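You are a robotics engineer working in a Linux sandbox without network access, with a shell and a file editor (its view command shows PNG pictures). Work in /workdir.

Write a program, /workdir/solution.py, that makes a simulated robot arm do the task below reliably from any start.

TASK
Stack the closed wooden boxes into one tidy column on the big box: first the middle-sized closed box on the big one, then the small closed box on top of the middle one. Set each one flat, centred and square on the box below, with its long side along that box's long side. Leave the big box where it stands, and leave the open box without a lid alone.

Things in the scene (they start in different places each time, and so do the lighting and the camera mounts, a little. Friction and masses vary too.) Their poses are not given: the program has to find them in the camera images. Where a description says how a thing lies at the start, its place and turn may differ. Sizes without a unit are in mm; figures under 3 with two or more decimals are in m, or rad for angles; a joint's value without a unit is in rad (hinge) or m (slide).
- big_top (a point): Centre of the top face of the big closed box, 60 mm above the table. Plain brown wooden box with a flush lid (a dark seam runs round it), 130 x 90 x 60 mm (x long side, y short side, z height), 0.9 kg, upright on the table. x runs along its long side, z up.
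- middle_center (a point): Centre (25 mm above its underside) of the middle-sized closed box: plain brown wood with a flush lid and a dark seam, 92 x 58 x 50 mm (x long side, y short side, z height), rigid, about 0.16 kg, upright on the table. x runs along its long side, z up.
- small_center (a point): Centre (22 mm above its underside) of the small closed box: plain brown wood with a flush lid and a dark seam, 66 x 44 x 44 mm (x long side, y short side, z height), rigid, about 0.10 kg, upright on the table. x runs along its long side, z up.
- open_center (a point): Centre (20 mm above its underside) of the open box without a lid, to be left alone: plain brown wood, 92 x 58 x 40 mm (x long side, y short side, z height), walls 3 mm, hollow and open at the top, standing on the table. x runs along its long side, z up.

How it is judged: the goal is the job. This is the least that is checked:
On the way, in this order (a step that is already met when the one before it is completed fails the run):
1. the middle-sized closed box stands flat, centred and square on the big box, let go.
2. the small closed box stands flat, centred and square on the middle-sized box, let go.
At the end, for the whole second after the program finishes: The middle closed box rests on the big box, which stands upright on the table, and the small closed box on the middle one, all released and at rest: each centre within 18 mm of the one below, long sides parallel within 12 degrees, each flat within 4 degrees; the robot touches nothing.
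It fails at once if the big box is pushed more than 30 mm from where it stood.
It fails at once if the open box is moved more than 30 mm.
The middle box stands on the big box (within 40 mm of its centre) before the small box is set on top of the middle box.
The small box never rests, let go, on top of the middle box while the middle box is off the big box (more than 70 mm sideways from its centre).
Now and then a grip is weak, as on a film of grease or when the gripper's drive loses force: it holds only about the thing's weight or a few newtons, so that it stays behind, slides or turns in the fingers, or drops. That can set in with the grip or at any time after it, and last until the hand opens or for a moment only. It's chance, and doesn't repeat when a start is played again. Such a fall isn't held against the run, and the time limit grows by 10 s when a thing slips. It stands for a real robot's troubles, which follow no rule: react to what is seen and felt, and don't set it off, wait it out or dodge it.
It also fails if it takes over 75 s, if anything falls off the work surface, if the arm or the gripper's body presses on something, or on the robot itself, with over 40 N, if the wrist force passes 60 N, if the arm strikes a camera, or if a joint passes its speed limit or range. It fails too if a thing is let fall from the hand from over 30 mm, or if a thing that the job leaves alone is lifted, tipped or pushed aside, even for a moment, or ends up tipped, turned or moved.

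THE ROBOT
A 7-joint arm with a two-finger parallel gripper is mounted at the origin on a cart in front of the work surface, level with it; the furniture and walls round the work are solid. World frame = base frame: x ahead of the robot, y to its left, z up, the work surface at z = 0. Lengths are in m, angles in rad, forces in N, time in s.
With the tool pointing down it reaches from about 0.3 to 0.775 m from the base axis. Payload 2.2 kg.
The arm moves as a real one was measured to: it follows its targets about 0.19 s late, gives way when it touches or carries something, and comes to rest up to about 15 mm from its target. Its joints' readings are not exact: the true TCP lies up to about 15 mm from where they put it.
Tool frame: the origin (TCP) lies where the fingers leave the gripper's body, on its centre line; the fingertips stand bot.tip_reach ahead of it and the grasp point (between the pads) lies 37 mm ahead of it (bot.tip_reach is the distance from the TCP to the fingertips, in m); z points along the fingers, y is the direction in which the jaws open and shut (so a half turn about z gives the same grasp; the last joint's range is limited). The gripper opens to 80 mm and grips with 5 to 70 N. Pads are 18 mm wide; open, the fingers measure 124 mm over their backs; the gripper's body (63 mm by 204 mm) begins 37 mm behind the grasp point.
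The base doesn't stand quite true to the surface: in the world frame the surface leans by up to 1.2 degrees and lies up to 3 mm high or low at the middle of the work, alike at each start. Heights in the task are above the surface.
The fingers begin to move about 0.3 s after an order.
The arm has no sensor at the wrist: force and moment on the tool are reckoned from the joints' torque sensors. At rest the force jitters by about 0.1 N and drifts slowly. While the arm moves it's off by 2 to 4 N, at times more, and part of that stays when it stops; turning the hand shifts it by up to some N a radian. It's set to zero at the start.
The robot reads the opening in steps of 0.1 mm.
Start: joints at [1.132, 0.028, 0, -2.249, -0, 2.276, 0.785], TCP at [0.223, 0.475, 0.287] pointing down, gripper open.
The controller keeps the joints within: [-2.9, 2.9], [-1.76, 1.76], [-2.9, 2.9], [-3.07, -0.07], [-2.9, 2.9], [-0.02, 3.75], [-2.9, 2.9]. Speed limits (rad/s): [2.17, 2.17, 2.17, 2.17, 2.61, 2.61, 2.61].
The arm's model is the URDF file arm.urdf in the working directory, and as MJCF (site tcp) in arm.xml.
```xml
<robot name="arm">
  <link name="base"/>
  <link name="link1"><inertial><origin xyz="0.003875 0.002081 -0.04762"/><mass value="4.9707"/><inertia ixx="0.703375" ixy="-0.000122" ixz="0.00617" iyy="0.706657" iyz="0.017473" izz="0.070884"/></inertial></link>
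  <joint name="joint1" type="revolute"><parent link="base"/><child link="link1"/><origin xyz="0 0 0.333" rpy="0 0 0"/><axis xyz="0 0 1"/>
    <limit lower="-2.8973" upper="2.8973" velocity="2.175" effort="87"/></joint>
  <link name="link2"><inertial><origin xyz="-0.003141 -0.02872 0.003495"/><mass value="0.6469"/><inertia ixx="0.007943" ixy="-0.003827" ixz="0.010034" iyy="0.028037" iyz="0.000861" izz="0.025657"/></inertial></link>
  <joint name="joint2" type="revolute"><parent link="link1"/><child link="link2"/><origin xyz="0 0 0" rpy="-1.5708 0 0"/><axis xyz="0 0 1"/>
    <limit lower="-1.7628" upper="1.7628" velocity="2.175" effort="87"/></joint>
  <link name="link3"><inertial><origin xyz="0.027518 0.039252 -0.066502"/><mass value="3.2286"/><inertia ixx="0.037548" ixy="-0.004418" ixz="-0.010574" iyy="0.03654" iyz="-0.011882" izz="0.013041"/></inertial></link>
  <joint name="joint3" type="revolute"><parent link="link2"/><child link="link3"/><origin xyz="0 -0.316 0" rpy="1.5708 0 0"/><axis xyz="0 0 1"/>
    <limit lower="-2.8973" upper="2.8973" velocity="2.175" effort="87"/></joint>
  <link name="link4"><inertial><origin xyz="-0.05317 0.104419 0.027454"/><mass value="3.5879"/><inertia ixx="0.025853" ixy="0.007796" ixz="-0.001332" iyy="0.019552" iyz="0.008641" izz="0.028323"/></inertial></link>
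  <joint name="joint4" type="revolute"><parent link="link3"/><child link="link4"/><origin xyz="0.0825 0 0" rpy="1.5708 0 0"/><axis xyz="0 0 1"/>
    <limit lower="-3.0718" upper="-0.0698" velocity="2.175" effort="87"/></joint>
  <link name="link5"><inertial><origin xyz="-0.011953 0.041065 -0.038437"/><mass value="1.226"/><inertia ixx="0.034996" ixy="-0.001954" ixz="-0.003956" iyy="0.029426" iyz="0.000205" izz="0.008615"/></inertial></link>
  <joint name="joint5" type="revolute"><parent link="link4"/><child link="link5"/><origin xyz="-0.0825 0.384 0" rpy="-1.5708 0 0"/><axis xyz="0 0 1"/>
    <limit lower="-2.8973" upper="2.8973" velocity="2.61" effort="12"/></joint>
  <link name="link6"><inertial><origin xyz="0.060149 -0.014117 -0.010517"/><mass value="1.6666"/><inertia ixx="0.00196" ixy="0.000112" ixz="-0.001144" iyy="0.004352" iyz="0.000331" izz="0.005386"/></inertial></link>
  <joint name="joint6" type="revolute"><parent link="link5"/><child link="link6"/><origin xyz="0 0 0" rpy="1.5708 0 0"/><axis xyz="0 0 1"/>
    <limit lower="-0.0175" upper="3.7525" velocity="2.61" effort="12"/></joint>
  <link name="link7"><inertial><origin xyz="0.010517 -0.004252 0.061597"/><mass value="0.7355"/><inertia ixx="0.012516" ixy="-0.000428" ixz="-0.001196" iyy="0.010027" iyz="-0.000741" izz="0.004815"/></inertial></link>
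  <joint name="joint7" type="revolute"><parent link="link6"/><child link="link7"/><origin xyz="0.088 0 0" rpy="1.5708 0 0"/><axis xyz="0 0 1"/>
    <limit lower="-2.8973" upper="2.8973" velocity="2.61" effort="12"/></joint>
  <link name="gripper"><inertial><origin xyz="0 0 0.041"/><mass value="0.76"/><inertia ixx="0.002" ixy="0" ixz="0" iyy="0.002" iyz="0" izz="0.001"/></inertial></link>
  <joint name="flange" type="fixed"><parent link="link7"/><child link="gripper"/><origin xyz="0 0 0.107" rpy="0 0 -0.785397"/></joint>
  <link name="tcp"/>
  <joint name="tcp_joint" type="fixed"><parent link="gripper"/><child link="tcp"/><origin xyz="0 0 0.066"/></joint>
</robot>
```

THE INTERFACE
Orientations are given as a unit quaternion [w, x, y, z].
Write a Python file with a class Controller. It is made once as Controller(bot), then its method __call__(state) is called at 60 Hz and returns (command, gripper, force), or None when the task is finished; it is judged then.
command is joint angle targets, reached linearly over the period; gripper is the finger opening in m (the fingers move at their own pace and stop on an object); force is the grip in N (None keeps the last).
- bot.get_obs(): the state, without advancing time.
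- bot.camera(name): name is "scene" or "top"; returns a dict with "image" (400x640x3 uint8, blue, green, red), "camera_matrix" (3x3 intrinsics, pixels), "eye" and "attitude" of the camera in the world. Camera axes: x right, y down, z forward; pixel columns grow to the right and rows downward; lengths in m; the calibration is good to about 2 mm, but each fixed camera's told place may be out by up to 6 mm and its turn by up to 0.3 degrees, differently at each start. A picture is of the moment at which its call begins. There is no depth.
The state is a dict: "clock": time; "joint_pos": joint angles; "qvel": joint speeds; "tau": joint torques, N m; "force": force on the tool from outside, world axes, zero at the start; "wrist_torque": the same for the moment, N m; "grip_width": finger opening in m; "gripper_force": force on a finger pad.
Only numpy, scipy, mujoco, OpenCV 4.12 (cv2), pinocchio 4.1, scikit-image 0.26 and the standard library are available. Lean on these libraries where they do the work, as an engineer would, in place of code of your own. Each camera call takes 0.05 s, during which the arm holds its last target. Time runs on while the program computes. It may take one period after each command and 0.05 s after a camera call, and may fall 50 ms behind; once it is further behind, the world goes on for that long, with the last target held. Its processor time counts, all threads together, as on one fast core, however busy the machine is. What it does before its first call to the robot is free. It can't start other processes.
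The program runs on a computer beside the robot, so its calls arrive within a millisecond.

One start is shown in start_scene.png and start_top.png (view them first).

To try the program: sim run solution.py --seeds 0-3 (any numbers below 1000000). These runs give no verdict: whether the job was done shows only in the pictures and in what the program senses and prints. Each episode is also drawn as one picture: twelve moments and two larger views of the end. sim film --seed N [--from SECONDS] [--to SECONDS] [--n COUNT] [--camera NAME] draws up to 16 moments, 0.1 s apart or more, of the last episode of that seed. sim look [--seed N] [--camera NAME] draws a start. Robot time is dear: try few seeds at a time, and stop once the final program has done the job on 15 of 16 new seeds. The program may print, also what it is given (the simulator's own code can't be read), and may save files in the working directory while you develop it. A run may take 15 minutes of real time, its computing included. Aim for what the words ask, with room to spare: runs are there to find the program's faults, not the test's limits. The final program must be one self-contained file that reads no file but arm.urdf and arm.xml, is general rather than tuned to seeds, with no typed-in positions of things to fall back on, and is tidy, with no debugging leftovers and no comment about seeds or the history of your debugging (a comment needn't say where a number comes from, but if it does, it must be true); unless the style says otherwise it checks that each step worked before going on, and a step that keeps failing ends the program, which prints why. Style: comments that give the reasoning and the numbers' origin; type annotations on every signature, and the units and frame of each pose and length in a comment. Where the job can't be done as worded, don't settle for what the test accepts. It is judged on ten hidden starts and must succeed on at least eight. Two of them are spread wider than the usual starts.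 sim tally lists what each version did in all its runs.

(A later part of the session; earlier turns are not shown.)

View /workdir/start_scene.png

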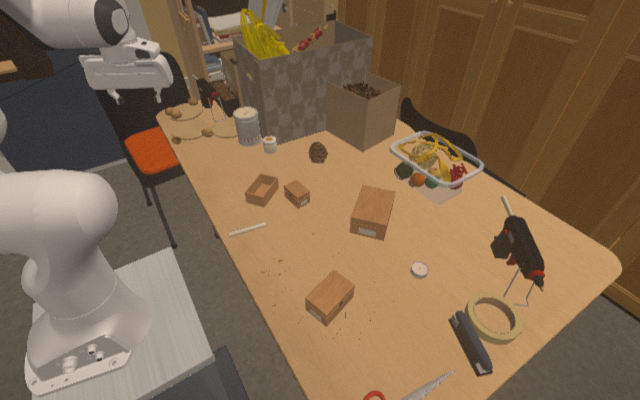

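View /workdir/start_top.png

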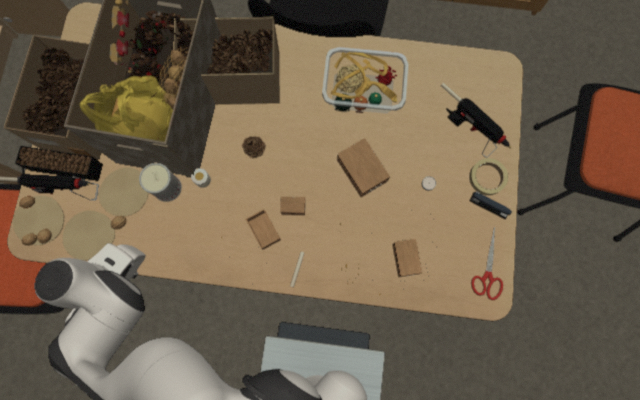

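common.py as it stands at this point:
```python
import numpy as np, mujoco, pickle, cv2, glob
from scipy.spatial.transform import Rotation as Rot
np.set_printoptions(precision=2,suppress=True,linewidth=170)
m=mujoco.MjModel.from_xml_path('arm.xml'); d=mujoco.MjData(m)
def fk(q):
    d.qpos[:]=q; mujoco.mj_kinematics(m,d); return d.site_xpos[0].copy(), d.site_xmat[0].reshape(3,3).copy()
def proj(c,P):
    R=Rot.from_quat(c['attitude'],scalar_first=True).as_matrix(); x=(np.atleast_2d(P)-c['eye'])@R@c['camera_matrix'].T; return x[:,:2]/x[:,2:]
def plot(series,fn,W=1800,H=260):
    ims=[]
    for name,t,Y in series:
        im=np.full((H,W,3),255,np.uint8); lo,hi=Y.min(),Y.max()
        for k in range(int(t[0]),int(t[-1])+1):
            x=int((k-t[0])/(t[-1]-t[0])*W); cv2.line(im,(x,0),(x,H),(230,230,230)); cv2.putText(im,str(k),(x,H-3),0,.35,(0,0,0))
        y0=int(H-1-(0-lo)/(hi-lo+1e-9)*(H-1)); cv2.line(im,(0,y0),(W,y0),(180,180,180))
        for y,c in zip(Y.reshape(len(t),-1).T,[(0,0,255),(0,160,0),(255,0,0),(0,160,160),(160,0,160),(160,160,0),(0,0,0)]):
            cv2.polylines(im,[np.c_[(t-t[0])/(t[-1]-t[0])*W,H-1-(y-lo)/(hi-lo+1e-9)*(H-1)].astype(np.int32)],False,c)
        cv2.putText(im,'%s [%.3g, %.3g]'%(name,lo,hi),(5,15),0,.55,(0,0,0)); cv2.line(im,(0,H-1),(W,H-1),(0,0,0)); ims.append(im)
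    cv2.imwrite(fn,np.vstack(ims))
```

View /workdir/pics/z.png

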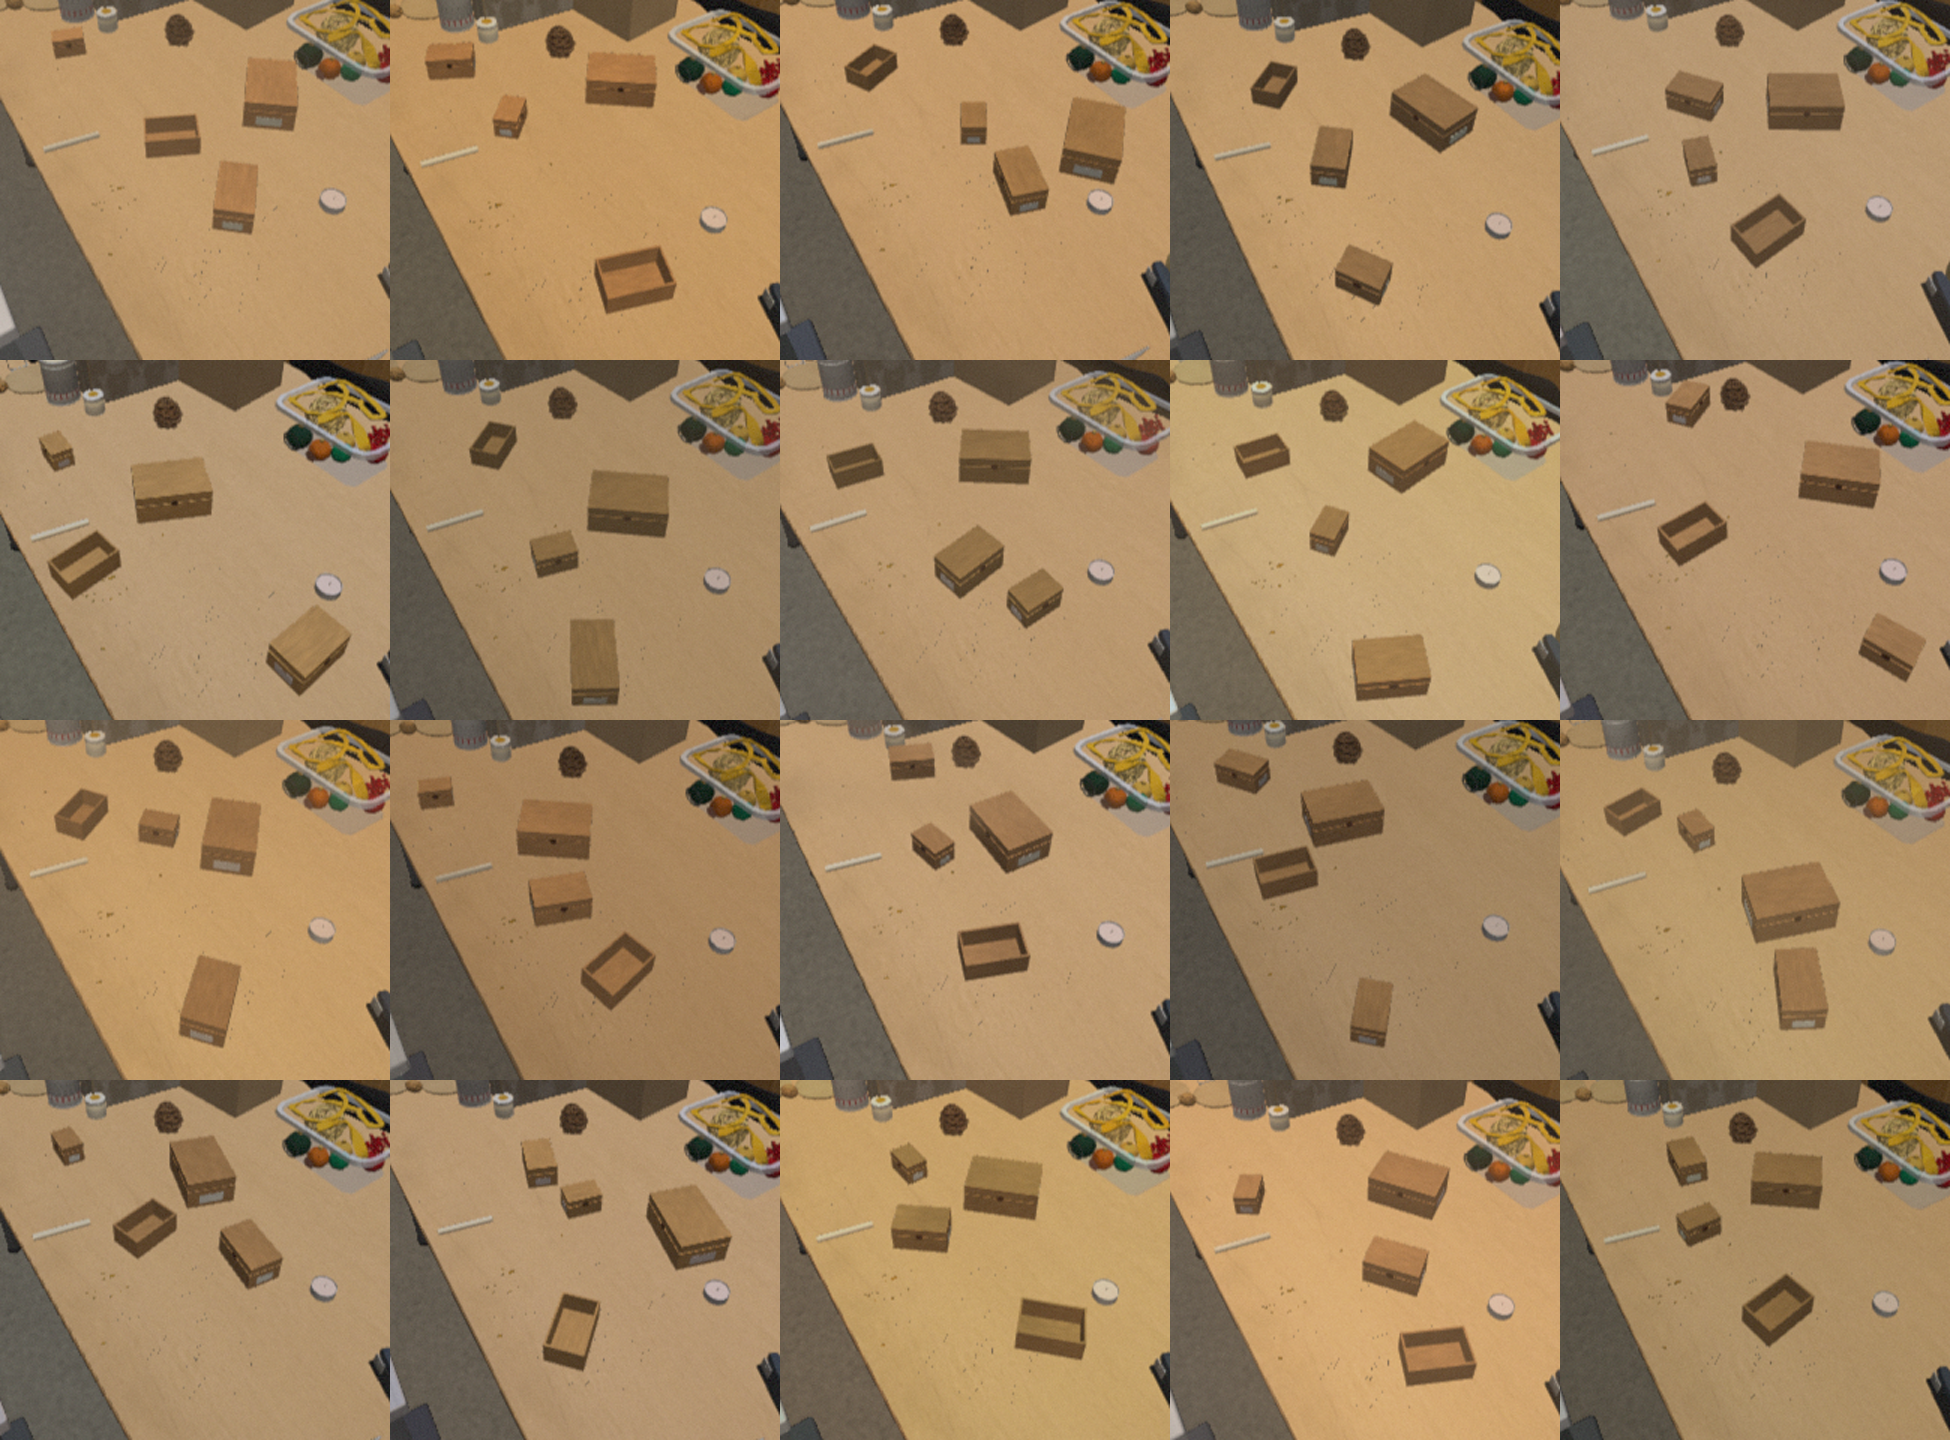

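```bash
cd /workdir; cat > part_vision.py <<'E'
from __future__ import annotations

import itertools
from collections import deque
from collections.abc import Callable, Generator, Sequence
from dataclasses import dataclass, replace
from typing import Any

import cv2
import mujoco
import numpy as np
from scipy.spatial.transform import Rotation
from skimage.feature import peak_local_max

Array = np.ndarray

# Box sizes (long side, short side, height) in m, from the task.
SIZES = {
    "big": np.array([0.130, 0.090, 0.060]),
    "middle": np.array([0.092, 0.058, 0.050]),
    "small": np.array([0.066, 0.044, 0.044]),
    "open": np.array([0.092, 0.058, 0.040]),
}
UP = np.array([0.0, 0.0, 1.0])


class TaskFailure(Exception):
    """A step cannot be done; the message says why."""


# ------------------------------------------------------------------ geometry


def about_z(angle: float) -> Array:
    """Rotation matrix for a turn of `angle` rad about z."""
    c, s = np.cos(angle), np.sin(angle)
    return np.array([[c, -s, 0.0], [s, c, 0.0], [0.0, 0.0, 1.0]])


def heading(vector: Array) -> float:
    """Direction of a world vector seen from above, in rad from +x."""
    return float(np.arctan2(vector[1], vector[0]))


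def half_turn_wrap(angle: float) -> float:
    """`angle` (rad) folded into +-90 degrees: boxes and jaws repeat every half turn."""
    return float((angle + np.pi / 2) % np.pi - np.pi / 2)


def grid(*axes: Sequence[float] | Array) -> Array:
    """Every combination of the given values, one per row."""
    return np.stack(np.meshgrid(*axes, indexing="ij"), -1).reshape(-1, len(axes))


@dataclass(frozen=True)
class Box:
    """A cuboid: one of the wooden boxes, or a part of the hand."""

    size: Array  # m, along its own x, y, z
    centre: Array  # m, world
    rot: Array  # own axes -> world

    @property
    def yaw(self) -> float:
        """Heading of its own x axis, rad, world."""
        return heading(self.rot[:, 0])

    @property
    def top(self) -> float:
        """World height of the middle of its upper face, m."""
        return float(self.centre[2] + self.size[2] / 2)

    def to_world(self, points: Array) -> Array:
        """Points (m) from its own frame to the world."""
        return self.centre + points @ self.rot.T

    def moved(self, step: Array) -> Box:
        """Shifted by step[:3] (m, world) and turned by step[3] (rad) about world z."""
        return Box(self.size, self.centre + step[:3], about_z(step[3]) @ self.rot)

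    def distance(self, points: Array) -> Array:
        """Signed distance (m) of world points from its surface, negative inside."""
        over = np.abs((points - self.centre) @ self.rot) - self.size / 2
        return np.linalg.norm(np.maximum(over, 0), axis=-1) + np.minimum(over.max(-1), 0)

    def hides(self, eye: Array, points: Array, margin: float) -> Array:
        """Whether, grown by `margin` (m), it lies between `eye` and each point (m, world)."""
        start = (eye - self.centre) @ self.rot
        ray = (points - eye) @ self.rot + 1e-12
        half = self.size / 2 + margin
        a, b = (-half - start) / ray, (half - start) / ray
        enter, leave = np.minimum(a, b).max(-1), np.maximum(a, b).min(-1)
        return (enter < leave) & (enter < 1)


@dataclass(frozen=True)
class View:
    """A picture with the camera that took it."""

    image: Array  # float32, blue-green-red
    matrix: Array  # intrinsics, px
    eye: Array  # m, world
    rot: Array  # camera axes -> world

    def project(self, points: Array) -> Array:
        """World points (m) to pixels (column, row)."""
        h = (points - self.eye) @ self.rot @ self.matrix.T
        return h[..., :2] / h[..., 2:]

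    def moved(self, step: Array) -> View:
        """The camera shifted by step[:3] (m) and turned by step[3:] (rad), world axes."""
        turn = Rotation.from_rotvec(step[3:]).as_matrix()
        return replace(self, eye=self.eye + step[:3], rot=turn @ self.rot)

    def sample(self, pixels: Array) -> Array:
        """Interpolated colours at an array of (column, row) pixels."""
        flat = pixels.reshape(len(pixels), -1, 2).astype(np.float32)
        colours = cv2.remap(self.image, flat, None, cv2.INTER_LINEAR,
                            borderMode=cv2.BORDER_REPLICATE)
        return colours.reshape(*pixels.shape[:-1], 3)


def jacobian(function: Callable[[Array], Array], count: int) -> Array:
    """Derivative at zero of a vector function of `count` small lengths or angles."""
    base = function(np.zeros(count))
    return np.stack([(function(1e-5 * e) - base) / 1e-5 for e in np.eye(count)], -1)


# ------------------------------------------------------------------ fitting boxes to edges
# A lid can have nearly the table's colour, so boxes are found by their edges, not by
# colour. The light comes from above: side faces are darker than lids and table.

OFFSETS = np.arange(-10.0, 10.01, 0.5)  # px across an edge at which evidence is kept
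PIECES = 3  # stretches per edge, so that a partly hidden edge still counts
CLEAR_EDGE = 3.0  # grey levels per px that count as half an edge; noise gives under 1


@dataclass(frozen=True)
class Edges:
    """What one view shows across the visible stretches of a box's edges."""

    local: Array  # middle of each stretch, m, box frame
    pixel: Array  # where the assumed pose puts it, px
    normal: Array  # unit direction across it in the picture
    slope: Array  # grey levels per px at each of OFFSETS

    def shift(self, view: View, box: Box) -> Array:
        """How far (px) across itself each stretch moves for another camera or box pose."""
        return ((view.project(box.to_world(self.local)) - self.pixel) * self.normal).sum(1)

    def evidence(self, shift: Array) -> Array:
        """Edge evidence (0..1) of each stretch at `shift` px; leading axes broadcast."""
        index = np.clip(np.rint((shift - OFFSETS[0]) / 0.5), 0, len(OFFSETS) - 1).astype(int)
        return (self.slope / (self.slope + CLEAR_EDGE))[np.arange(len(self.local)), index]

    def peaks(self) -> tuple[Array, Array]:
        """Offset (px) of the image edge nearest each stretch, and its weight (0..1)."""
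        rows = np.arange(len(self.local))
        best = (self.slope * np.exp(-0.5 * (OFFSETS / 1.5) ** 2))[:, 1:-1].argmax(1) + 1
        for _ in range(2):  # the window pulls towards zero: climb to the true summit
            rise = self.slope[rows[:, None], best[:, None] + [-1, 0, 1]].argmax(1) - 1
            best = np.clip(best + rise, 1, len(OFFSETS) - 2)
        a, b, c = (self.slope[rows, best + k] for k in (-1, 0, 1))
        found = OFFSETS[best] + np.clip(0.25 * (a - c) / np.minimum(a - 2 * b + c, -1e-6), -0.5, 0.5)
        return found, b / (b + CLEAR_EDGE) / (1 + (found / 0.8) ** 2)


def trace_edges(view: View, box: Box, blockers: Sequence[Box]) -> Edges:
    """Read the picture across each edge of `box` that the blockers leave in sight."""
    half = box.size / 2
    eye = (view.eye - box.centre) @ box.rot
    along = np.linspace(-0.9, 0.9, PIECES * 5).reshape(PIECES, 5)
    samples, dark_sides = [], []
    for axis, signs in itertools.product(range(3), itertools.product((-1, 1), repeat=2)):
        faces = list(zip([k for k in range(3) if k != axis], signs))
        seen = [(k, s) for k, s in faces if s * eye[k] > half[k]]
        sides = [(k, s) for k, s in seen if k != 2]
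        if not seen or len(sides) == 2:  # hidden, or between two equally dark faces
            continue
        points = np.zeros((PIECES, 5, 3))
        points[..., axis] = along * half[axis]
        for k, s in faces:
            points[..., k] = s * half[k]
        samples.append(points)
        dark_sides += [np.eye(3)[sides[0][0]] * sides[0][1] * half if sides else np.zeros(3)] * PIECES
    local, dark = np.concatenate(samples), np.array(dark_sides)
    world = box.to_world(local)
    pixels = view.project(world)
    tangent = pixels[:, -1] - pixels[:, 0]
    length = np.linalg.norm(tangent, axis=1)
    normal = tangent[:, ::-1] * [1, -1] / (length[:, None] + 1e-9)
    normal *= np.where(((pixels[:, 2] - view.project(box.to_world(dark))) * normal).sum(1) < 0, -1, 1)[:, None]

    across = np.arange(OFFSETS[0] - 0.5, OFFSETS[-1] + 0.51, 0.5)
    profile = view.sample(pixels[:, :, None] + across[:, None] * normal[:, None, None]).mean(1)
    change = profile[:, 2:] - profile[:, :-2]  # over one px, away from the dark face
    slope = np.where(dark.any(1)[:, None], np.maximum(change.mean(-1), 0),
                     np.sqrt((change ** 2).mean(-1)))

    keep = length > 1.2  # px; an edge seen end-on has no usable direction
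    for blocker in blockers:
        # A box hides nothing of one that stands on it or under it except by true overlap.
        keep &= ~blocker.hides(view.eye, world, -0.001).any(1)
    return Edges(local[keep, 2], pixels[keep, 2], normal[keep], slope[keep])


@dataclass(frozen=True)
class Fit:
    """A box pose and how well the pictures bear it out."""

    box: Box
    support: float  # mean edge evidence, 0..1, in the view that agrees least
    stretches: int  # how many stretches of edge were in sight


def fit_box(views: Sequence[View], guess: Box, spread: Array, blockers: Sequence[Box] = (),
            slack: float = 0.0) -> Fit:
    """Fit position and yaw within +-`spread` (x, y, z in m, yaw in rad, world) of `guess`.

    A grid search picks the right edges (the seam and the labels make false ones), and
    weighted least squares then refines the pose. `slack` (px) lets the last view slide
    sideways, for cameras that are not yet matched to each other.
    """
    def linearised(box: Box) -> list[tuple[Edges, Array]]:
        traced = []
        for view in views:
            edges = trace_edges(view.moved(slide * sideways) if view is views[-1] else view,
                                box, blockers)
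            rows = jacobian(lambda s: edges.shift(view, box.moved(s)), 4)
            traced.append((edges, np.c_[rows, edges.normal[:, 0] * (view is views[-1])]))
        return traced

    sideways = np.r_[0, 0, 0, -views[-1].rot[:, 1] / views[-1].matrix[0, 0]]  # per px
    slide, limits = 0.0, np.r_[spread, slack]
    # Grid steps: just under one px (2.7 mm on the table in both cameras), 3 degrees, 1 px.
    counts = np.rint(limits / [0.002, 0.002, 0.002, 0.05, 1.0]).astype(int)
    steps = grid(*[np.linspace(-a, a, 2 * n + 1) if n else [0.0] for a, n in zip(limits, counts)])
    score = sum(edges.evidence(steps @ rows.T).sum(1) for edges, rows in linearised(guess))
    total = steps[np.argmax(score - 0.3 * ((steps / (limits + 1e-9)) ** 2).sum(1))]

    prior = np.diag(1 / (limits + 1e-6) ** 2)
    for _ in range(3):
        slide = total[4]
        traced = linearised(guess.moved(total))
        rows = np.vstack([rows for _, rows in traced])
        found, weight = np.hstack([edges.peaks() for edges, _ in traced])
        weighted = rows.T * weight / 0.4 ** 2  # a good stretch is read to about 0.4 px
        total = total + np.linalg.solve(weighted @ rows + prior, weighted @ found - prior @ total)
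    support = min(edges.evidence(np.zeros(len(edges.local))).sum() / max(len(edges.local), 1)
                  for edges, _ in traced)
    return Fit(guess.moved(total), float(support), len(rows))


# ------------------------------------------------------------------ searching the table

CELL = 0.003  # m per cell of the plan view, about one top-camera pixel
PLAN_X = np.arange(0.22, 0.86, CELL)  # m, world: the arm's reach plus half a box
PLAN_Y = np.arange(-0.56, 0.56, CELL)


def propose(top: View, size: Array, floor: float, count: int) -> list[Box]:
    """The likeliest places of a box of `size` (m) standing at world height `floor` (m).

    The top picture is redrawn as a plan at the lid's height and matched at every yaw with
    a rectangle that has edges on its outline and none in its middle.
    """
    cells = grid(PLAN_X, PLAN_Y, [floor + size[2]]).reshape(len(PLAN_X), len(PLAN_Y), 3)
    plan = cv2.GaussianBlur(top.sample(top.project(cells)), (0, 0), 0.7)
    dx, dy = np.gradient(plan, axis=(0, 1))
    xx, xy, yy = (dx * dx).mean(-1), (dx * dy).mean(-1), (dy * dy).mean(-1)

    def evidence(direction: Array) -> Array:
        c, s = float(direction[0]), float(direction[1])
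        slope = np.sqrt(np.maximum(c * c * xx + 2 * c * s * xy + s * s * yy, 0))
        return slope / (slope + CLEAR_EDGE / 2)

    reach = int(np.hypot(*size[:2]) / 2 / CELL) + 2
    kernel = grid(*[np.arange(-reach, reach + 1) * CELL] * 2).reshape(2 * reach + 1, -1, 2)
    yaws = np.arange(0, np.pi, np.pi / 24)
    scores = []
    for yaw in yaws:
        axes = about_z(yaw)[:2, :2]
        over = np.abs(kernel @ axes) - size[:2] / 2
        inside = over.max(-1) < -0.012
        score = 0.0
        for k in range(2):
            rim = np.maximum(1 - np.abs(over[..., k]) / CELL, 0) * (over[..., 1 - k] < 0)
            weights = (rim / rim.sum() - inside / inside.sum()).astype(np.float32)
            score = score + cv2.filter2D(evidence(axes[:, k]), -1, weights)
        scores.append(score)
    best, turn = np.max(scores, 0), np.argmax(scores, 0)
    return [Box(size, cells[i, j] - UP * size[2] / 2, about_z(yaws[turn[i, j]]))
            for i, j in peak_local_max(best, min_distance=5, num_peaks=count)]


def lid_roughness(scene: View, box: Box) -> float:
    """Relative spread of brightness over the upper face in the oblique view.

    A lid is even; the open box shows its dark inner walls and bright floor there.
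    """
    span = np.linspace(-0.36, 0.36, 9)
    grey = scene.sample(scene.project(box.to_world(grid(span, span, [0.5]) * box.size))).mean(-1)
    return float(grey.std() / grey.mean())
E
cat > tv.py <<'E'
from common import *
import time
from part_vision import *
cv2.setNumThreads(1)
def mk(c): return View(cv2.GaussianBlur(c['image'].astype(np.float32),(0,0),0.6),c['camera_matrix'],c['eye'],Rot.from_quat(c['attitude'],scalar_first=True).as_matrix())
if __name__=='__main__':
  for f in sorted(glob.glob('data/s*'))[:]:
    D=pickle.load(open(f,'rb')); V=[mk(D['top']),mk(D['scene'])]; print(f)
    for n in ('big','middle','open','small'):
        t=time.process_time(); P=propose(V[0],SIZES[n],0,4); t1=time.process_time(); s=''
        for b in P:
            F=fit_box(V,b,np.array([.006,.006,.014,.1]),slack=4)
            s+=' | %4.0f %4.0f z%3.0f s%.2f r%.2f'%(*(F.box.centre[:2]*1e3),(F.box.centre[2]-b.centre[2])*1e3,F.support,lid_roughness(V[1],F.box))
        print('  %6s %.2f %.2f'%(n,t1-t,time.process_time()-t1),s)
E
OMP_NUM_THREADS=1 python3 tv.py
```

```text
data/s000.pkl
     big 1.43 0.21  |  690   -6 z  0 s0.72 r0.02 |  820  283 z 15 s0.30 r0.01 |  705  344 z -2 s0.17 r0.27 |  725  326 z -6 s0.21 r0.30
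  middle 1.42 0.18  |  485    6 z-11 s0.71 r0.19 |  497 -159 z -1 s0.79 r0.02 |  423 -447 z-15 s0.20 r0.03 |  646 -390 z-14 s0.45 r0.21
    open 1.12 0.22  |  485    7 z -1 s0.71 r0.19 |  496 -159 z  8 s0.72 r0.02 |  644 -394 z -6 s0.45 r0.18 |  421 -448 z -4 s0.21 r0.03
   small 1.44 0.26  |  446  364 z -1 s0.66 r0.02 |  594 -439 z  9 s0.29 r0.18 |  399 -448 z-11 s0.21 r0.04 |  522  526 z  2 s0.30 r0.02
data/s001.pkl
     big 1.35 0.19  |  686   99 z -4 s0.84 r0.02 |  811  291 z 11 s0.30 r0.03 |  698  353 z -8 s0.15 r0.22 |  811  359 z 11 s0.16 r0.03
  middle 1.19 0.17  |  452 -244 z-15 s0.81 r0.17 |  431  339 z -7 s0.81 r0.02 |  640 -377 z -6 s0.26 r0.19 |  417 -430 z  5 s0.07 r0.04
    open 1.16 0.18  |  452 -244 z -8 s0.87 r0.17 |  431  339 z  2 s0.77 r0.01 |  644 -385 z  8 s0.34 r0.20 |  418 -433 z -1 s0.07 r0.04
   small 1.01 0.17  |  459  125 z -7 s0.72 r0.04 |  590 -432 z -1 s0.43 r0.28 |  650 -373 z  7 s0.16 r0.21 |  711 -410 z  5 s0.23 r0.05
data/s002.pkl
     big 1.21 0.16  |  695 -140 z -2 s0.76 r0.02 |  824  287 z 11 s0.33 r0.02 |  729  332 z-13 s0.22 r0.35 |  841 -420 z -8 s0.25 r0.01
  middle 1.24 0.25  |  459  250 z-16 s0.74 r0.25 |  536 -143 z -3 s0.72 r0.06 |  668 -164 z  5 s0.62 r0.02 |  721 -116 z  7 s0.50 r0.02
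    open 1.56 0.23  |  536 -143 z  6 s0.71 r0.05 |  458  249 z -6 s0.74 r0.25 |  672 -167 z -2 s0.57 r0.16 |  721 -116 z 17 s0.52 r0.02
   small 1.56 0.24  |  546    5 z -3 s0.73 r0.09 |  508  481 z  3 s0.49 r0.05 |  601 -442 z -4 s0.29 r0.19 |  519  528 z  2 s0.33 r0.04
data/s003.pkl
     big 1.85 0.23  |  672    2 z  2 s0.75 r0.02 |  814  280 z 13 s0.33 r0.02 |  808  344 z  6 s0.17 r0.01 |  846 -420 z  4 s0.24 r0.01
  middle 1.23 0.14  |  452  225 z-14 s0.76 r0.30 |  458   -6 z  2 s0.70 r0.02 |  679  -33 z 11 s0.59 r0.02 |  615 -452 z-15 s0.28 r0.16
    open 0.99 0.15  |  452  224 z -3 s0.87 r0.30 |  458   -6 z 10 s0.70 r0.02 |  684  -35 z  3 s0.53 r0.19 |  616 -455 z-12 s0.32 r0.15
   small 0.99 0.17  |  394 -216 z  6 s0.70 r0.02 |  600 -451 z-13 s0.32 r0.19 |  514  518 z 13 s0.40 r0.09 |  394 -455 z  0 s0.12 r0.05
data/s004.pkl
     big 1.15 0.18  |  650    6 z -2 s0.84 r0.02 |  810  286 z 12 s0.31 r0.02 |  804  339 z  8 s0.16 r0.01 |  712  327 z  4 s0.19 r0.34
  middle 1.00 0.17  |  445 -176 z-15 s0.78 r0.22 |  492  129 z -5 s0.71 r0.01 |  681  -13 z  6 s0.55 r0.02 |  620   24 z  6 s0.61 r0.01
    open 1.00 0.15  |  444 -176 z -5 s0.73 r0.22 |  492  128 z  4 s0.71 r0.01 |  638 -387 z -0 s0.34 r0.18 |  680  -13 z 17 s0.48 r0.02
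   small 0.97 0.15  |  424  -11 z -5 s0.83 r0.02 |  588 -440 z -7 s0.47 r0.24 |  511  526 z  8 s0.40 r0.07 |  436 -172 z-11 s0.46 r0.21
data/s005.pkl
     big 1.16 0.17  |  530   56 z -2 s0.76 r0.02 |  816  283 z 13 s0.32 r0.01 |  322   36 z-11 s0.36 r0.29 |  717  323 z  2 s0.20 r0.37
  middle 1.23 0.15  |  334    2 z-15 s0.55 r0.30 |  512 -293 z  3 s0.84 r0.02 |  652 -391 z -8 s0.32 r0.27 |  418 -438 z  3 s0.07 r0.02
    open 1.00 0.15  |  334    2 z -5 s0.55 r0.30 |  512 -293 z 11 s0.83 r0.02 |  649 -394 z  2 s0.45 r0.25 |  418 -441 z  0 s0.07 r0.02
   small 0.97 0.17  |  412  285 z -6 s0.81 r0.02 |  517  521 z  9 s0.43 r0.11 |  592 -440 z -3 s0.39 r0.22 |  639 -396 z -7 s0.35 r0.02
data/s006.pkl
     big 1.12 0.15  |  591  -47 z  9 s0.82 r0.02 |  811  284 z 19 s0.24 r0.01 |  697  343 z  0 s0.14 r0.34 |  717  326 z  1 s0.17 r0.34
  middle 0.99 0.17  |  473  230 z -4 s0.72 r0.25 |  385 -242 z 11 s0.69 r0.02 |  640 -390 z -9 s0.29 r0.11 |  801 -381 z-16 s0.29 r0.61
    open 1.01 0.15  |  472  229 z  7 s0.85 r0.25 |  385 -242 z 19 s0.69 r0.02 |  652 -393 z 11 s0.38 r0.26 |  801 -383 z-10 s0.28 r0.56
   small 1.00 0.17  |  434  -65 z  9 s0.66 r0.02 |  517  538 z -0 s0.35 r0.07 |  500  477 z 14 s0.44 r0.02 |  376 -264 z 15 s0.44 r0.02
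data/s007.pkl
     big 1.16 0.15  |  644   64 z -2 s0.87 r0.02 |  813  285 z 13 s0.32 r0.02 |  847 -416 z -6 s0.24 r0.14 |  720  328 z -9 s0.19 r0.33
  middle 1.00 0.15  |  416  203 z-13 s0.70 r0.12 |  460 -113 z -1 s0.81 r0.01 |  645 -386 z 11 s0.27 r0.25 |  423 -445 z -9 s0.18 r0.02
    open 0.98 0.16  |  459 -113 z  8 s0.80 r0.01 |  415  203 z -2 s0.71 r0.11 |  645 -388 z 13 s0.32 r0.26 |  672   42 z 18 s0.46 r0.02
   small 0.99 0.16  |  499 -219 z -0 s0.83 r0.02 |  660 -384 z -4 s0.34 r0.27 |  397 -445 z -2 s0.15 r0.02 |  593 -438 z  3 s0.24 r0.22
data/s008.pkl
     big 1.15 0.18  |  685   40 z  1 s0.75 r0.01 |  818  281 z 12 s0.32 r0.01 |  847 -426 z -9 s0.19 r0.10 |  807  343 z 15 s0.18 r0.02
  middle 1.00 0.15  |  395 -276 z  5 s0.84 r0.01 |  455  206 z-13 s0.74 r0.15 |  636 -390 z  3 s0.23 r0.16 |  650   34 z  7 s0.67 r0.02
    open 1.00 0.16  |  394 -276 z 13 s0.83 r0.01 |  454  206 z -2 s0.78 r0.15 |  651 -397 z  9 s0.39 r0.24 |  653   33 z  2 s0.52 r0.18
   small 1.00 0.18  |  458  -33 z  1 s0.70 r0.02 |  516  520 z 11 s0.43 r0.09 |  595 -446 z -1 s0.35 r0.21 |  372 -268 z 10 s0.57 r0.03
data/s009.pkl
     big 1.15 0.13  |  685  -43 z -1 s0.85 r0.02 |  728  330 z -9 s0.20 r0.36 |  825  286 z 12 s0.35 r0.02 |  835 -428 z -6 s0.20 r0.01
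  middle 1.03 0.14  |  407  -13 z-17 s0.68 r0.29 |  569  297 z -3 s0.83 r0.08 |  644 -391 z-10 s0.33 r0.22 |  659  -18 z  8 s0.61 r0.01
    open 1.01 0.16  |  406  -12 z -7 s0.61 r0.29 |  568  297 z  5 s0.80 r0.10 |  656 -394 z 10 s0.28 r0.30 |  664  -17 z -4 s0.46 r0.15
   small 1.15 0.17  |  530 -323 z -4 s0.78 r0.02 |  530  542 z -6 s0.35 r0.06 |  597 -438 z  6 s0.24 r0.21 |  721 -416 z  9 s0.29 r0.06
data/s010.pkl
     big 1.32 0.22  |  617   -7 z  5 s0.85 r0.02 |  815  285 z 19 s0.29 r0.01 |  807  343 z 16 s0.13 r0.01 |  700  348 z -4 s0.16 r0.20
  middle 1.34 0.25  |  402 -241 z  4 s0.72 r0.02 |  423  197 z -8 s0.69 r0.14 |  593  -33 z  9 s0.71 r0.02 |  640 -384 z-15 s0.38 r0.14
    open 1.42 0.19  |  402 -240 z 12 s0.70 r0.02 |  422  197 z  3 s0.84 r0.13 |  596  -34 z  4 s0.67 r0.10 |  645 -388 z-17 s0.36 r0.14
   small 1.28 0.24  |  523   84 z  4 s0.74 r0.01 |  593 -435 z  0 s0.35 r0.17 |  522  540 z  1 s0.33 r0.05 |  654 -378 z  4 s0.32 r0.20
data/s011.pkl
     big 1.61 0.23  |  509   94 z -3 s0.82 r0.02 |  810  285 z  9 s0.28 r0.02 |  803  343 z  4 s0.18 r0.02 |  711  326 z -6 s0.23 r0.28
  middle 1.15 0.17  |  441 -199 z-11 s0.76 r0.21 |  433  -50 z -1 s0.65 r0.02 |  641 -389 z -3 s0.29 r0.23 |  413 -446 z-13 s0.11 r0.03
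    open 1.07 0.18  |  440 -199 z -1 s0.77 r0.20 |  433  -50 z  8 s0.65 r0.02 |  642 -387 z 11 s0.30 r0.23 |  495 -445 z -3 s0.26 r0.16
   small 1.01 0.13  |  358  318 z -6 s0.68 r0.02 |  585 -443 z  1 s0.33 r0.16 |  509  523 z  5 s0.33 r0.03 |  384 -444 z 12 s0.14 r0.03
data/s012.pkl
     big 1.29 0.28  |  602   17 z -9 s0.85 r0.02 |  821  287 z  5 s0.31 r0.04 |  722  331 z -4 s0.18 r0.38 |  835  159 z -5 s0.20 r0.35
  middle 1.57 0.25  |  445 -174 z-21 s0.73 r0.28 |  545  301 z-13 s0.75 r0.03 |  601  -20 z  0 s0.52 r0.02 |  637 -385 z-10 s0.29 r0.13
    open 1.56 0.25  |  445 -173 z-12 s0.73 r0.28 |  545  300 z -3 s0.73 r0.03 |  599  -19 z 14 s0.57 r0.02 |  646 -388 z -1 s0.33 r0.25
   small 1.60 0.28  |  468   57 z-11 s0.69 r0.01 |  523  537 z 12 s0.35 r0.23 |  594 -440 z-11 s0.39 r0.25 |  644 -393 z-16 s0.34 r0.03
data/s013.pkl
     big 1.88 0.27  |  551   92 z -8 s0.78 r0.02 |  830  289 z  6 s0.31 r0.02 |  724  326 z 16 s0.19 r0.21 |  710  351 z -3 s0.14 r0.24
  middle 1.41 0.25  |  443  310 z-10 s0.72 r0.02 |  401   19 z-20 s0.69 r0.23 |  648 -387 z -9 s0.28 r0.21 |  803 -376 z -3 s0.25 r0.76
    open 1.61 0.26  |  443  309 z -1 s0.73 r0.02 |  401   19 z-10 s0.68 r0.23 |  665 -390 z 18 s0.16 r0.25 |  810 -378 z -2 s0.33 r0.76
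   small 1.62 0.30  |  392 -257 z-11 s0.78 r0.08 |  605 -438 z -2 s0.27 r0.18 |  308 -435 z -1 s0.20 r0.21 |  670 -384 z-11 s0.33 r0.27
data/s014.pkl
     big 1.69 0.29  |  538 -101 z -2 s0.84 r0.02 |  816  293 z 12 s0.29 r0.02 |  803  357 z 16 s0.19 r0.01 |  714  333 z -1 s0.23 r0.23
  middle 1.68 0.29  |  460 -228 z -2 s0.75 r0.01 |  429  256 z-14 s0.67 r0.13 |  647 -382 z -9 s0.27 r0.17 |  422 -441 z-17 s0.11 r0.06
    open 1.63 0.29  |  459 -228 z  7 s0.73 r0.01 |  429  255 z -3 s0.82 r0.13 |  652 -387 z  3 s0.28 r0.21 |  421 -440 z -5 s0.13 r0.06
   small 1.51 0.23  |  503  137 z -2 s0.70 r0.01 |  451 -251 z  1 s0.50 r0.01 |  592 -431 z 12 s0.28 r0.14 |  393 -438 z  1 s0.14 r0.06
data/s015.pkl
     big 1.48 0.22  |  615   82 z-10 s0.80 r0.02 |  824  289 z  4 s0.34 r0.04 |  695  344 z  9 s0.13 r0.07 |  722  330 z -9 s0.22 r0.33
  middle 1.15 0.23  |  563 -126 z-10 s0.73 r0.02 |  454   18 z-22 s0.70 r0.25 |  641 -385 z -9 s0.31 r0.19 |  625  115 z  0 s0.55 r0.02
    open 1.60 0.25  |  562 -126 z -1 s0.69 r0.02 |  453   18 z-12 s0.69 r0.25 |  652 -390 z  9 s0.20 r0.26 |  625  116 z  8 s0.55 r0.02
   small 1.19 0.23  |  436  300 z-11 s0.81 r0.01 |  564 -150 z -7 s0.48 r0.02 |  522  539 z 12 s0.32 r0.16 |  585 -430 z -6 s0.44 r0.31
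data/s016.pkl
     big 1.90 0.29  |  652 -118 z  7 s0.85 r0.02 |  810  279 z 16 s0.32 r0.04 |  716  322 z -7 s0.20 r0.39 |  810  335 z 13 s0.16 r0.02
  middle 1.60 0.26  |  382 -189 z -1 s0.71 r0.27 |  516  166 z  3 s0.82 r0.01 |  630 -393 z-20 s0.41 r0.21 |  491 -444 z  9 s0.23 r0.21
    open 1.41 0.25  |  381 -188 z 10 s0.71 r0.26 |  516  166 z 12 s0.79 r0.01 |  643 -400 z  8 s0.48 r0.30 |  497 -454 z -8 s0.26 r0.07
   small 1.39 0.28  |  534   36 z  5 s0.68 r0.02 |  511  517 z 17 s0.42 r0.13 |  387 -178 z -1 s0.54 r0.27 |  591 -451 z -7 s0.35 r0.20
data/s017.pkl
     big 1.86 0.28  |  611   29 z  4 s0.76 r0.02 |  807  286 z 17 s0.31 r0.01 |  710  326 z  9 s0.21 r0.27 |  797  351 z 17 s0.17 r0.03
  middle 1.34 0.19  |  438   22 z  3 s0.66 r0.03 |  496 -238 z -4 s0.72 r0.20 |  586   54 z 12 s0.54 r0.02 |  791 -378 z-13 s0.30 r0.57
    open 1.09 0.19  |  496 -238 z  6 s0.71 r0.19 |  437   22 z 12 s0.65 r0.03 |  589   55 z  4 s0.43 r0.12 |  777 -385 z 11 s0.27 r0.54
   small 1.08 0.19  |  502  193 z  1 s0.68 r0.04 |  587 -437 z  4 s0.44 r0.24 |  496  477 z  9 s0.39 r0.03 |  519  536 z -4 s0.34 r0.05
data/s018.pkl
     big 1.70 0.28  |  659   57 z -8 s0.85 r0.02 |  819  290 z  8 s0.31 r0.02 |  721  330 z -6 s0.25 r0.34 |  806  352 z 16 s0.20 r0.02
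  middle 1.61 0.22  |  481 -245 z-19 s0.77 r0.22 |  524  -89 z -9 s0.82 r0.02 |  613 -438 z-13 s0.27 r0.20 |  637 -381 z -8 s0.28 r0.13
    open 1.07 0.18  |  482 -246 z-14 s0.77 r0.21 |  524  -89 z -0 s0.79 r0.02 |  640 -384 z  1 s0.25 r0.11 |  613 -439 z -9 s0.29 r0.22
   small 1.10 0.18  |  392  200 z-10 s0.68 r0.01 |  595 -432 z -1 s0.41 r0.21 |  524  539 z 12 s0.33 r0.19 |  397 -435 z -2 s0.10 r0.02
data/s019.pkl
     big 1.21 0.17  |  647   76 z-13 s0.85 r0.02 |  825  294 z -1 s0.30 r0.01 |  715  329 z 19 s0.24 r0.13 |  840 -417 z-16 s0.20 r0.05
  middle 1.08 0.18  |  507  233 z-15 s0.83 r0.05 |  471 -159 z-13 s0.38 r0.22 |  617   97 z -4 s0.60 r0.01 |  646 -385 z-14 s0.36 r0.22
    open 1.16 0.16  |  506  232 z -5 s0.73 r0.04 |  472 -161 z-16 s0.76 r0.22 |  616   97 z  7 s0.53 r0.01 |  648 -386 z-17 s0.45 r0.19
   small 1.09 0.18  |  448   58 z-15 s0.81 r0.03 |  513  256 z-10 s0.48 r0.11 |  507  209 z-13 s0.62 r0.11 |  599 -432 z -0 s0.30 r0.17
```

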